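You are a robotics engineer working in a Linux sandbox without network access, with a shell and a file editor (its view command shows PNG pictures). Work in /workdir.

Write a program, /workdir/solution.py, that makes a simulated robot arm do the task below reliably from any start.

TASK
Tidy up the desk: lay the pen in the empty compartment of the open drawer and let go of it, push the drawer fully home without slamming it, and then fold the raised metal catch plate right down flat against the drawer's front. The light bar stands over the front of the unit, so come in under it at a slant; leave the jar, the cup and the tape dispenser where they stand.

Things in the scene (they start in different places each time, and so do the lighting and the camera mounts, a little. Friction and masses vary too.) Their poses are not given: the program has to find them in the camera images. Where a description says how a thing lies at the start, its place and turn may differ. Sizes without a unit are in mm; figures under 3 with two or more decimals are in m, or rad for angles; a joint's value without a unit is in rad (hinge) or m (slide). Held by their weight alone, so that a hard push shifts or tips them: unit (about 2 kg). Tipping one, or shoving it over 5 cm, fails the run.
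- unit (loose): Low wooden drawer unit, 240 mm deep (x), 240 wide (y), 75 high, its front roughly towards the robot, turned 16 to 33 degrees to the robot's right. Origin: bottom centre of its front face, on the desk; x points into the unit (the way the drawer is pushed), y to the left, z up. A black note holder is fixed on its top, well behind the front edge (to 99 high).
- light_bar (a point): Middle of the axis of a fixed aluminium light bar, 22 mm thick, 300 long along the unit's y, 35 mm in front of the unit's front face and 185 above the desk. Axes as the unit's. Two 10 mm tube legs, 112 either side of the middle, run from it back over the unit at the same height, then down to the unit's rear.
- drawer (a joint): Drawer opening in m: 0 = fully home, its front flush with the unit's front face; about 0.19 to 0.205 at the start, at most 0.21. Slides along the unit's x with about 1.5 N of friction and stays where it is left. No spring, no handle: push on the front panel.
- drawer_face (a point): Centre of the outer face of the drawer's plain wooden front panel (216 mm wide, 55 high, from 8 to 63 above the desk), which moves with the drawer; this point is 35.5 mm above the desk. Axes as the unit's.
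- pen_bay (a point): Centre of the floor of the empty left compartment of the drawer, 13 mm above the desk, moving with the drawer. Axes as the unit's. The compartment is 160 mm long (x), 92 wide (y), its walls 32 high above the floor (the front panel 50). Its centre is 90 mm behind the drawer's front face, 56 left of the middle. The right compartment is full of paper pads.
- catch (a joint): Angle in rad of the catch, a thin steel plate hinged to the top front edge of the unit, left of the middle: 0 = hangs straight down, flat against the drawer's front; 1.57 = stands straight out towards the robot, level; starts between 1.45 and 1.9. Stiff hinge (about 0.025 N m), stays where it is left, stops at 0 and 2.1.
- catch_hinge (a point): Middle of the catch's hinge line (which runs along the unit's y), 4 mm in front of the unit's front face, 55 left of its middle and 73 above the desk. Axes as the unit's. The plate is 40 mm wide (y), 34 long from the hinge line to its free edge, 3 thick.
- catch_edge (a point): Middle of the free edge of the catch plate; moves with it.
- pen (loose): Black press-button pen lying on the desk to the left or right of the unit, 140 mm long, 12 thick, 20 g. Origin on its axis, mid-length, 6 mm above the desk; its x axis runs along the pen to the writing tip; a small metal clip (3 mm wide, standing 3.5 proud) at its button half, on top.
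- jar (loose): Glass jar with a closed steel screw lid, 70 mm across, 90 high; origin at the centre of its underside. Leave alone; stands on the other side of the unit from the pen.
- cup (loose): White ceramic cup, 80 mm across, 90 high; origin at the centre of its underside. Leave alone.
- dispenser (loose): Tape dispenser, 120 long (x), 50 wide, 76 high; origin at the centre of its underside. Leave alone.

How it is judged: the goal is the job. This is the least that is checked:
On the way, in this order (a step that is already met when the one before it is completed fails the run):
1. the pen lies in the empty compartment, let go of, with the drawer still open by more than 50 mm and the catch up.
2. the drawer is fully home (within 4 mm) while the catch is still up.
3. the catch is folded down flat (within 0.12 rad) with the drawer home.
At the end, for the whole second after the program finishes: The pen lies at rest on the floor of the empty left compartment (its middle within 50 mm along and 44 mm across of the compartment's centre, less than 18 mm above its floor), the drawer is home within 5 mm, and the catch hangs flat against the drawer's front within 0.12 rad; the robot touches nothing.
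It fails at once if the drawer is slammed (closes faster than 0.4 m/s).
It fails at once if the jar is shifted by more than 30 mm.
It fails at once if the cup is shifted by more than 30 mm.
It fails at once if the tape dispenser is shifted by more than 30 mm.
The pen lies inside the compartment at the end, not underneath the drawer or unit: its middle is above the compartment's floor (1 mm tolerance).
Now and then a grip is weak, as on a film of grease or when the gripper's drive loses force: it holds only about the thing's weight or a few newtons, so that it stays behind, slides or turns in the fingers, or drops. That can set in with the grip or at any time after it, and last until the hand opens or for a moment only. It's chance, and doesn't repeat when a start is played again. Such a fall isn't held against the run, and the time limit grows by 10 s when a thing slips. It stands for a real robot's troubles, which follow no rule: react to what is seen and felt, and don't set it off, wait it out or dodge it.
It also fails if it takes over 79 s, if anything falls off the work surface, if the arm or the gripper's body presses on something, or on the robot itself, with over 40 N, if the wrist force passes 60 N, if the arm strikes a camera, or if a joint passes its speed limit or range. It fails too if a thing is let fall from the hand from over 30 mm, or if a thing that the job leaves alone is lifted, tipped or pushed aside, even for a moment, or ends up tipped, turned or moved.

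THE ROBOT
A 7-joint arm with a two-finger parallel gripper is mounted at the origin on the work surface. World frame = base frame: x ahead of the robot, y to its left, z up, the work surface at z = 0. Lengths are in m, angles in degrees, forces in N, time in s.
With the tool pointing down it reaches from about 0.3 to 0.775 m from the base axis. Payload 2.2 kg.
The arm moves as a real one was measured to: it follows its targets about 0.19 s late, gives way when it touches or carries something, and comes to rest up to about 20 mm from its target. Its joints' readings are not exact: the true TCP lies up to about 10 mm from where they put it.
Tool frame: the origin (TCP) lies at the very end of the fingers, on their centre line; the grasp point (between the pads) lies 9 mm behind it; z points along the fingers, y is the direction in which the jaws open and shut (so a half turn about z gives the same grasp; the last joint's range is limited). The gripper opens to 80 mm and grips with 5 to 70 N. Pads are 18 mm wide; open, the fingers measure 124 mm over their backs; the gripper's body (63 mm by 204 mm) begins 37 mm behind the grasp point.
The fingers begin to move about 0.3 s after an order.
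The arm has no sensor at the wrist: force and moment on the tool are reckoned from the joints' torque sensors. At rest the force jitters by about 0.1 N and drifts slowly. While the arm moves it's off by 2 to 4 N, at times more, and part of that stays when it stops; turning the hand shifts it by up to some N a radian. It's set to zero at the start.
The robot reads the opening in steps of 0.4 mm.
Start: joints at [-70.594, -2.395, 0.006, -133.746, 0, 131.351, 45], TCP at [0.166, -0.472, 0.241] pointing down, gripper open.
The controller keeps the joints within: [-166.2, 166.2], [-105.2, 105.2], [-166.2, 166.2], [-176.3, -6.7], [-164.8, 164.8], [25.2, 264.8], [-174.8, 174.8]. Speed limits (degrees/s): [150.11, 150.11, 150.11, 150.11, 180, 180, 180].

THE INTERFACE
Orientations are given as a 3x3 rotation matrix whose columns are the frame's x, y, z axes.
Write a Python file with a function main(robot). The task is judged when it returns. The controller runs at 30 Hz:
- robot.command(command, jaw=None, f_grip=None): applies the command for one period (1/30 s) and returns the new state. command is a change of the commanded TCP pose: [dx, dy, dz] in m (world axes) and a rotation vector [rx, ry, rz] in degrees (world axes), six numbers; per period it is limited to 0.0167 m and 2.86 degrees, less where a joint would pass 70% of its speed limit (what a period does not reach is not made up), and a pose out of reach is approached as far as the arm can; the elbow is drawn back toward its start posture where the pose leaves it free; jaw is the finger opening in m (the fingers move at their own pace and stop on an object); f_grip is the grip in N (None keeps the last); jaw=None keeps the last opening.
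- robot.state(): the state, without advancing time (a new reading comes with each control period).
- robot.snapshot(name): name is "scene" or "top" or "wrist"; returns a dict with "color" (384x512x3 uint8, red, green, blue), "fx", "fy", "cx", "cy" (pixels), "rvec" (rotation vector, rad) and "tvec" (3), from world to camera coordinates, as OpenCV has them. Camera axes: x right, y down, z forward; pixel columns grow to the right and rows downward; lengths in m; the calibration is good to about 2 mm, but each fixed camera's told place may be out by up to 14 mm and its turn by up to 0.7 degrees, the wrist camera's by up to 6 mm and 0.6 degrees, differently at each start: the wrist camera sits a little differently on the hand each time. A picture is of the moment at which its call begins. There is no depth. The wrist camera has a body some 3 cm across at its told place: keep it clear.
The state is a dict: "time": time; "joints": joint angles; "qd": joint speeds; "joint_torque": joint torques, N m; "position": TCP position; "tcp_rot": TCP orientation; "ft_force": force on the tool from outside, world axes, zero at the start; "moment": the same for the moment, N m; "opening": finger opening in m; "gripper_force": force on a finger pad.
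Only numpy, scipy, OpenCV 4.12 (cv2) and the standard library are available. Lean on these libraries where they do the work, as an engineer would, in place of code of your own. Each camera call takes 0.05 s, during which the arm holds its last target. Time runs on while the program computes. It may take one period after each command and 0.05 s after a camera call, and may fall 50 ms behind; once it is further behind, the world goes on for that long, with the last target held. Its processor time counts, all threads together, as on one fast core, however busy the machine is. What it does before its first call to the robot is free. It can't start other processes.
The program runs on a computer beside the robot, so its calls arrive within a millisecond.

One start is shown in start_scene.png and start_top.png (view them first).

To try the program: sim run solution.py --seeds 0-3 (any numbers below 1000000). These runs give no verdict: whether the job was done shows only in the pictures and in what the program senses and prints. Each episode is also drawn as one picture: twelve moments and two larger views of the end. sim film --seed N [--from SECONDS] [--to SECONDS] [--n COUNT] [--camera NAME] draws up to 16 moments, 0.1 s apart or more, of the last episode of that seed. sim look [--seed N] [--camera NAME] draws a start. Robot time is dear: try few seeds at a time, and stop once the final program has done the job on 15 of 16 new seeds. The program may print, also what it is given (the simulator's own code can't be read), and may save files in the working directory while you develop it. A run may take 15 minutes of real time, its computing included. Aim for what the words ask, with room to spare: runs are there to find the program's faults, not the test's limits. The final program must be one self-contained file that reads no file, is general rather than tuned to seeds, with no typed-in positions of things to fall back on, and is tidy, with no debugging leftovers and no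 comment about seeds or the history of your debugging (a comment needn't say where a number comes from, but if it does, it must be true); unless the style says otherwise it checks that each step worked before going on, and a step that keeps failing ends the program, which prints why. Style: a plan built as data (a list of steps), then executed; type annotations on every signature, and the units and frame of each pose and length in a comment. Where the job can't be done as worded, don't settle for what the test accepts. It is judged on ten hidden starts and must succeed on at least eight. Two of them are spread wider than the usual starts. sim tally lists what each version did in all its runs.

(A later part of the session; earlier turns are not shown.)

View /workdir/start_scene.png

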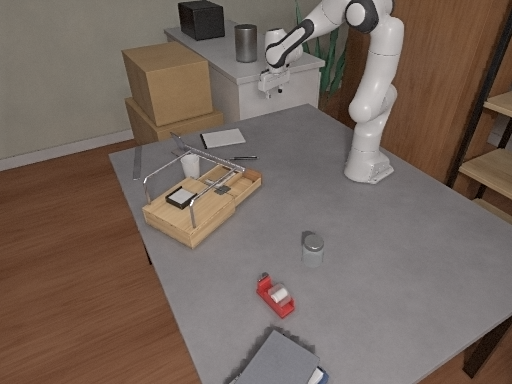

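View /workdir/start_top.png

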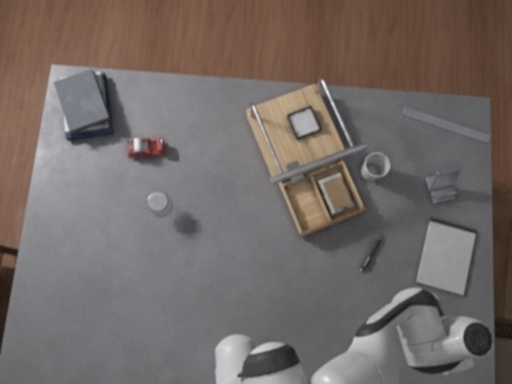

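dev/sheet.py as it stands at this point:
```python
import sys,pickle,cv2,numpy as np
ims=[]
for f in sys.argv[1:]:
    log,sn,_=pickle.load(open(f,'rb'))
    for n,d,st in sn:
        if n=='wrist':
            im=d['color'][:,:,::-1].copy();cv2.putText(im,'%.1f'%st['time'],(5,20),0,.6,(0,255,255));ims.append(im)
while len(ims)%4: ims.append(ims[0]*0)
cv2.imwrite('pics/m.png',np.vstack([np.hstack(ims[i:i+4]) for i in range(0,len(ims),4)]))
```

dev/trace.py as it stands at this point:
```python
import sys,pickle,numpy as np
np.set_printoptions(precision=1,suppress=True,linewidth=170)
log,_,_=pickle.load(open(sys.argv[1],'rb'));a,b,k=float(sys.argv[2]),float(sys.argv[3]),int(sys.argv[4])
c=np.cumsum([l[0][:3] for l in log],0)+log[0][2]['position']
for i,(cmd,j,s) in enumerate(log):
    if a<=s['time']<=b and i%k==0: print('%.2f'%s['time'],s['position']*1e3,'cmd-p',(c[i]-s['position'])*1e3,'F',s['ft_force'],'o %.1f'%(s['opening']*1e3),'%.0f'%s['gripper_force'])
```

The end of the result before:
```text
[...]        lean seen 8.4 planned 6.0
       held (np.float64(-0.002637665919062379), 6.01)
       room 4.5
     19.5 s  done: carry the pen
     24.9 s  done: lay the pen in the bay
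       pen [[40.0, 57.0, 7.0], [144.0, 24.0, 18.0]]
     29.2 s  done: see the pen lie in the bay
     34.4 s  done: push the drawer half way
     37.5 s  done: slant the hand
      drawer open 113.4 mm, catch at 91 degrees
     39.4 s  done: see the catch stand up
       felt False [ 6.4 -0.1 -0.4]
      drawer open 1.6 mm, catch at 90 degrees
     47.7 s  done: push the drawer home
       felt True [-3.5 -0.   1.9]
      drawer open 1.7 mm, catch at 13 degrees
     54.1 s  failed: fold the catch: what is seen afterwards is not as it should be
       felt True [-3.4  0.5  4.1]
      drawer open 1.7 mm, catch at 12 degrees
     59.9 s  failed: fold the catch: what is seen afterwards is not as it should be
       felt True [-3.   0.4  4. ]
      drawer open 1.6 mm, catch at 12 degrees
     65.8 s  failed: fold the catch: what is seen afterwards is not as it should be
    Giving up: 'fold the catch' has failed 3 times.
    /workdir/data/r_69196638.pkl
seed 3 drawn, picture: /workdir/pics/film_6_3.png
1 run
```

View /workdir/pics/film_6_3.png

```bash
cd /workdir; python3 dev/sheet.py data/r_69196638.pkl; python3 dev/trace.py data/r_69196638.pkl 42.5 46 3;python3 dev/trace.py data/r_69196638.pkl 49 52.5 4
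```

View /workdir/pics/m.png

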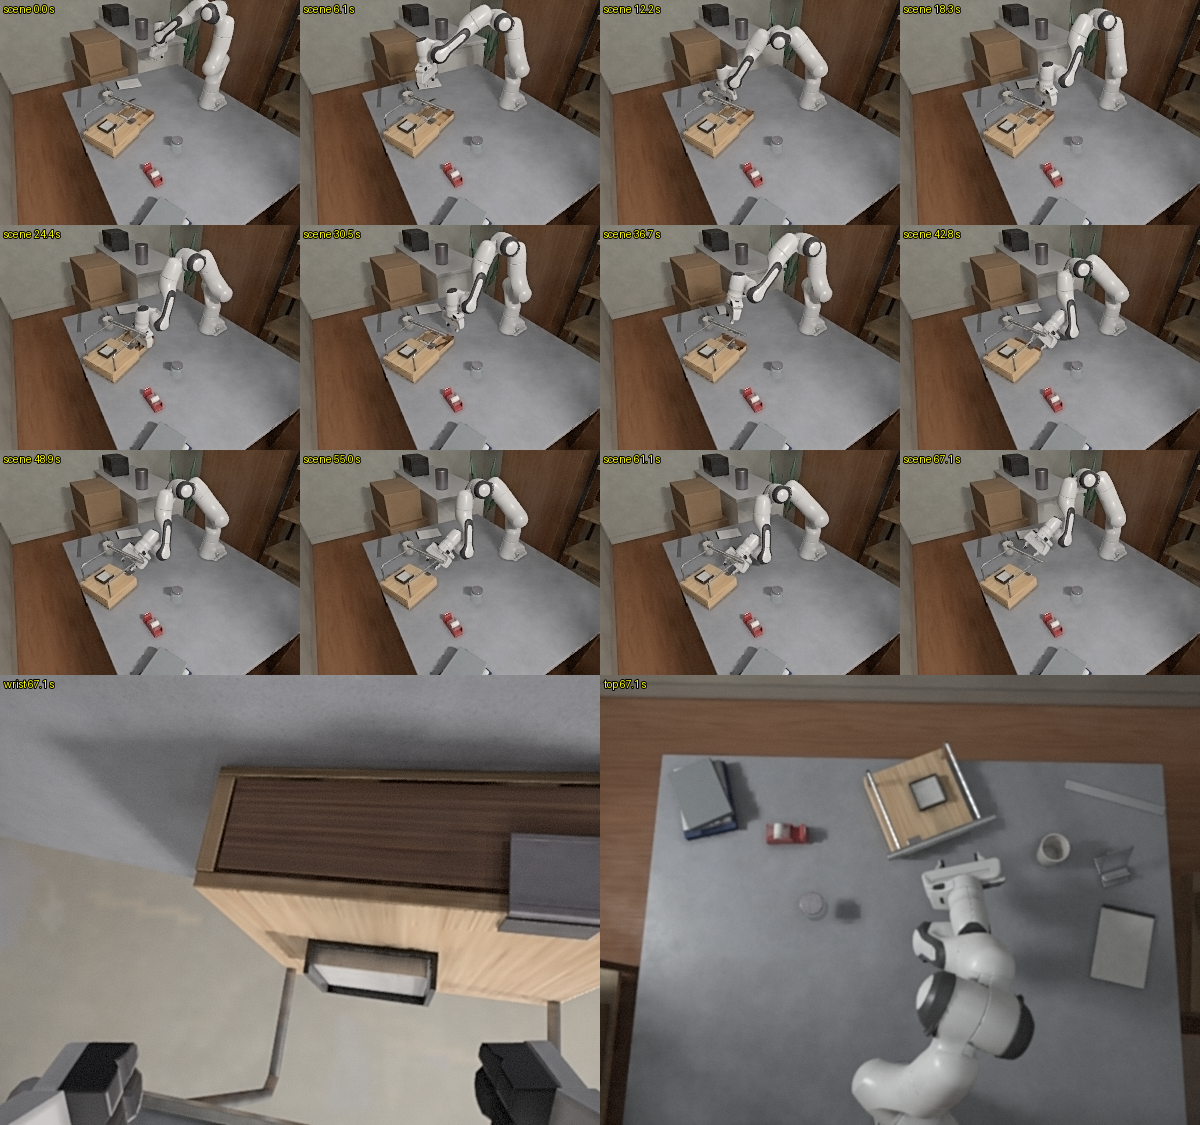

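```text
42.55 [580.5 -55.9  59.7] cmd-p [20.3  7.9 -2.5] F [-1.6 -1.5  0.7] o 80.1 1
42.65 [587.  -52.8  59.6] cmd-p [20.3  7.2 -2.6] F [-2.8 -1.7  0.2] o 80.1 1
42.75 [593.5 -49.9  59.4] cmd-p [20.4  6.8 -2.6] F [-2.3 -1.7  0.2] o 80.1 1
42.85 [599.9 -46.9  59.2] cmd-p [20.5  6.2 -2.5] F [-2.5 -2.3 -0.5] o 80.1 1
42.95 [606.4 -43.9  59.1] cmd-p [20.5  5.6 -2.5] F [-3.8 -2.  -0.1] o 80.1 1
43.05 [612.9 -40.9  59. ] cmd-p [20.4  4.9 -2.5] F [-3.1 -2.6 -0.5] o 80.1 1
43.15 [619.5 -37.9  58.9] cmd-p [19.7  3.8 -2.6] F [-2.2 -1.7  1. ] o 80.1 1
43.25 [625.9 -35.   58.9] cmd-p [17.   2.  -2.7] F [-3.  -1.8  2.3] o 80.1 1
43.35 [631.5 -32.6  58.7] cmd-p [13.1 -0.2 -2.4] F [-3.  -1.7 -0.6] o 80.1 1
43.45 [635.2 -31.2  58.3] cmd-p [ 9.6 -1.8 -1.9] F [-5.  -2.3  2.2] o 80.1 2
43.55 [635.8 -31.   58.1] cmd-p [10.5 -1.9 -1.5] F [-5.9 -2.1  3.1] o 80.1 2
43.65 [635.7 -31.   57.8] cmd-p [12.2 -1.7 -1.1] F [-7.3 -2.5  3.5] o 80.1 3
43.75 [636.  -30.9  57.8] cmd-p [13.8 -1.4 -0.9] F [-7.1 -1.9  2.3] o 80.1 2
43.85 [636.9 -30.6  57.9] cmd-p [14.8 -1.3 -1. ] F [-7.4 -1.6  2.3] o 80.1 2
43.95 [638.6 -30.2  58.1] cmd-p [14.9 -1.3 -1.1] F [-6.5 -1.5  2.6] o 80.1 2
44.05 [640.5 -29.8  58.2] cmd-p [14.6 -1.3 -1.2] F [-6.7 -1.8  2.3] o 80.1 2
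44.15 [642.2 -29.3  58.3] cmd-p [14.3 -1.3 -1.1] F [-6.4 -0.9  1.2] o 80.1 2
44.25 [643.6 -28.9  58.2] cmd-p [14.3 -1.2 -1. ] F [-6.4 -0.9  1.4] o 80.1 2
44.35 [645.  -28.4  58.2] cmd-p [14.4 -1.1 -0.9] F [-5.6 -0.6  1.5] o 80.1 2
44.45 [646.3 -28.1  58.1] cmd-p [14.6 -0.9 -0.7] F [-6.9 -1.8  1.5] o 80.1 2
44.55 [647.7 -27.6  58.2] cmd-p [14.6 -0.9 -0.7] F [-7.  -1.4  1.5] o 80.1 2
44.65 [649.2 -27.1  58.3] cmd-p [14.5 -0.9 -0.8] F [-6.3 -1.3  0.7] o 80.1 2
44.75 [650.7 -26.6  58.3] cmd-p [14.3 -0.8 -0.8] F [-5.7 -1.2  1.1] o 80.1 2
44.85 [652.1 -26.1  58.4] cmd-p [14.1 -0.7 -0.8] F [-6.5 -1.1  0.9] o 80.1 2
44.95 [653.5 -25.6  58.3] cmd-p [12.7 -1.2 -0.7] F [-6.3 -1.7  1. ] o 80.1 2
45.05 [654.5 -25.1  58.3] cmd-p [11.6 -1.6 -0.5] F [-6.7 -1.5  1. ] o 80.1 2
45.15 [655.  -25.   58.2] cmd-p [10.7 -1.7 -0.1] F [-6.7 -2.1  0.5] o 80.1 2
45.25 [655.1 -25.   58.1] cmd-p [ 6.8 -1.8  1.5] F [-6.7 -2.   1.1] o 80.1 2
45.35 [655.1 -25.   58.1] cmd-p [-4.6 -3.8  8.2] F [-6.7 -1.6  1.9] o 80.1 2
45.45 [654.8 -25.5  58. ] cmd-p [-13.8  -7.4   8.4] F [-1.4 -1.  -2.2] o 80.1 0
45.55 [653.1 -28.3  58. ] cmd-p [-26.8 -10.6   8.4] F [ 0.5 -1.7 -1.9] o 80.1 0
45.65 [646.6 -32.5  56.9] cmd-p [-36.6 -12.3   9.8] F [ 0.7 -0.7 -1.9] o 80.1 0
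45.75 [634.4 -38.4  54.8] cmd-p [-37.9 -10.9  12.9] F [-0.3 -1.1 -1. ] o 80.1 0
45.85 [619.4 -45.4  53.2] cmd-p [-31.   -6.2  16.1] F [ 0.4 -1.6 -0.7] o 80.1 0
45.95 [605.9 -51.4  52.9] cmd-p [-19.9   0.   17.7] F [-1.1 -3.3 -1.7] o 80.1 0
49.03 [656.8 -68.  105. ] cmd-p [-0.6 -0.1  3.5] F [ 0.9 -1.8 -1.3] o 80.1 0
49.17 [656.7 -68.4 104.7] cmd-p [-5.6  1.6  7.5] F [ 0.8 -2.2 -1. ] o 80.1 0
49.30 [656.7 -67.6 104.8] cmd-p [-6.5  1.3  8. ] F [ 0.2 -2.8 -0.9] o 80.1 0
49.43 [656.5 -66.8 105.1] cmd-p [-7.1  0.4  8.2] F [ 0.7 -2.4  0.1] o 80.1 0
49.57 [655.9 -66.6 105.4] cmd-p [-7.   0.2  8.1] F [ 0.7 -2.7 -0.8] o 80.1 0
49.70 [655.2 -66.8 105.9] cmd-p [-6.6  0.6  7.7] F [ 0.5 -2.5 -0.3] o 80.1 0
49.83 [654.6 -66.8 106.1] cmd-p [-5.2  0.8  2.7] F [ 0.7 -2.7 -0.4] o 80.1 0
49.97 [653.9 -67.1 105.3] cmd-p [-0.5  0.2 -1. ] F [ 0.4 -2.3 -0.9] o 80.1 0
50.10 [653.1 -67.7 103.3] cmd-p [ 2.   0.7 -3.1] F [ 0.1 -3.  -0.7] o 80.1 0
50.23 [651.7 -67.6  99.6] cmd-p [ 3.5  0.7 -3.5] F [-0.4 -1.7 -0.7] o 80.1 0
50.37 [651.3 -67.6  96.7] cmd-p [ 4.3  0.8 -5.1] F [-0.4 -1.8  0.2] o 80.1 0
50.50 [651.3 -67.6  93.1] cmd-p [ 5.1  1.1 -6.2] F [ 0.2 -2.8  0.3] o 80.1 0
50.63 [651.9 -67.3  88.9] cmd-p [ 5.6  1.3 -6.3] F [ 0.9 -2.6  0.1] o 80.1 0
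50.77 [653.2 -66.8  84.8] cmd-p [ 5.9  1.3 -6.2] F [ 0.3 -1.3  1. ] o 80.1 1
50.90 [654.7 -66.1  80.8] cmd-p [ 6.4  1.3 -5.8] F [-1.2 -2.2  0.2] o 80.1 1
51.03 [656.4 -65.4  77.1] cmd-p [ 7.4  1.5 -5.4] F [-0.9 -1.1  1.4] o 80.1 1
51.17 [658.5 -64.5  74.4] cmd-p [ 7.3  1.2 -5.4] F [-1.  -2.3  2.4] o 80.1 1
51.30 [660.1 -64.   71.6] cmd-p [ 6.8  1.  -3.8] F [-1.5 -2.3  0.5] o 80.1 1
51.43 [661.2 -63.8  69. ] cmd-p [ 8.2  1.4 -1.7] F [-1.9 -1.4  0.3] o 80.1 1
51.57 [662.5 -63.4  68. ] cmd-p [ 8.9  1.7 -0.4] F [-2.1 -1.4 -0.9] o 80.1 1
51.70 [663.4 -63.   67.9] cmd-p [9.6 2.1 0.2] F [-6.1 -3.1  0.4] o 80.1 2
51.83 [663.4 -63.1  67.9] cmd-p [-0.8  1.   1. ] F [-5.8 -1.8  0.3] o 80.1 2
51.97 [663.  -63.2  67.6] cmd-p [-14.3  -2.4   6.4] F [-1.8 -2.  -1.4] o 80.1 0
52.10 [659.1 -64.3  66.5] cmd-p [-27.8  -7.8   7.1] F [ 1.  -1.6 -1. ] o 80.1 0
52.23 [647.9 -68.1  63.8] cmd-p [-30.6  -9.8  10.3] F [ 0.2 -1.4 -2.2] o 80.1 0
52.37 [632.6 -75.7  60.7] cmd-p [-20.9  -4.2  14.9] F [-0.5 -2.4 -1.7] o 80.1 0
52.50 [621.7 -81.9  60.3] cmd-p [-8.7  2.1 17.7] F [-0.2 -1.9 -0.8] o 80.1 0
```

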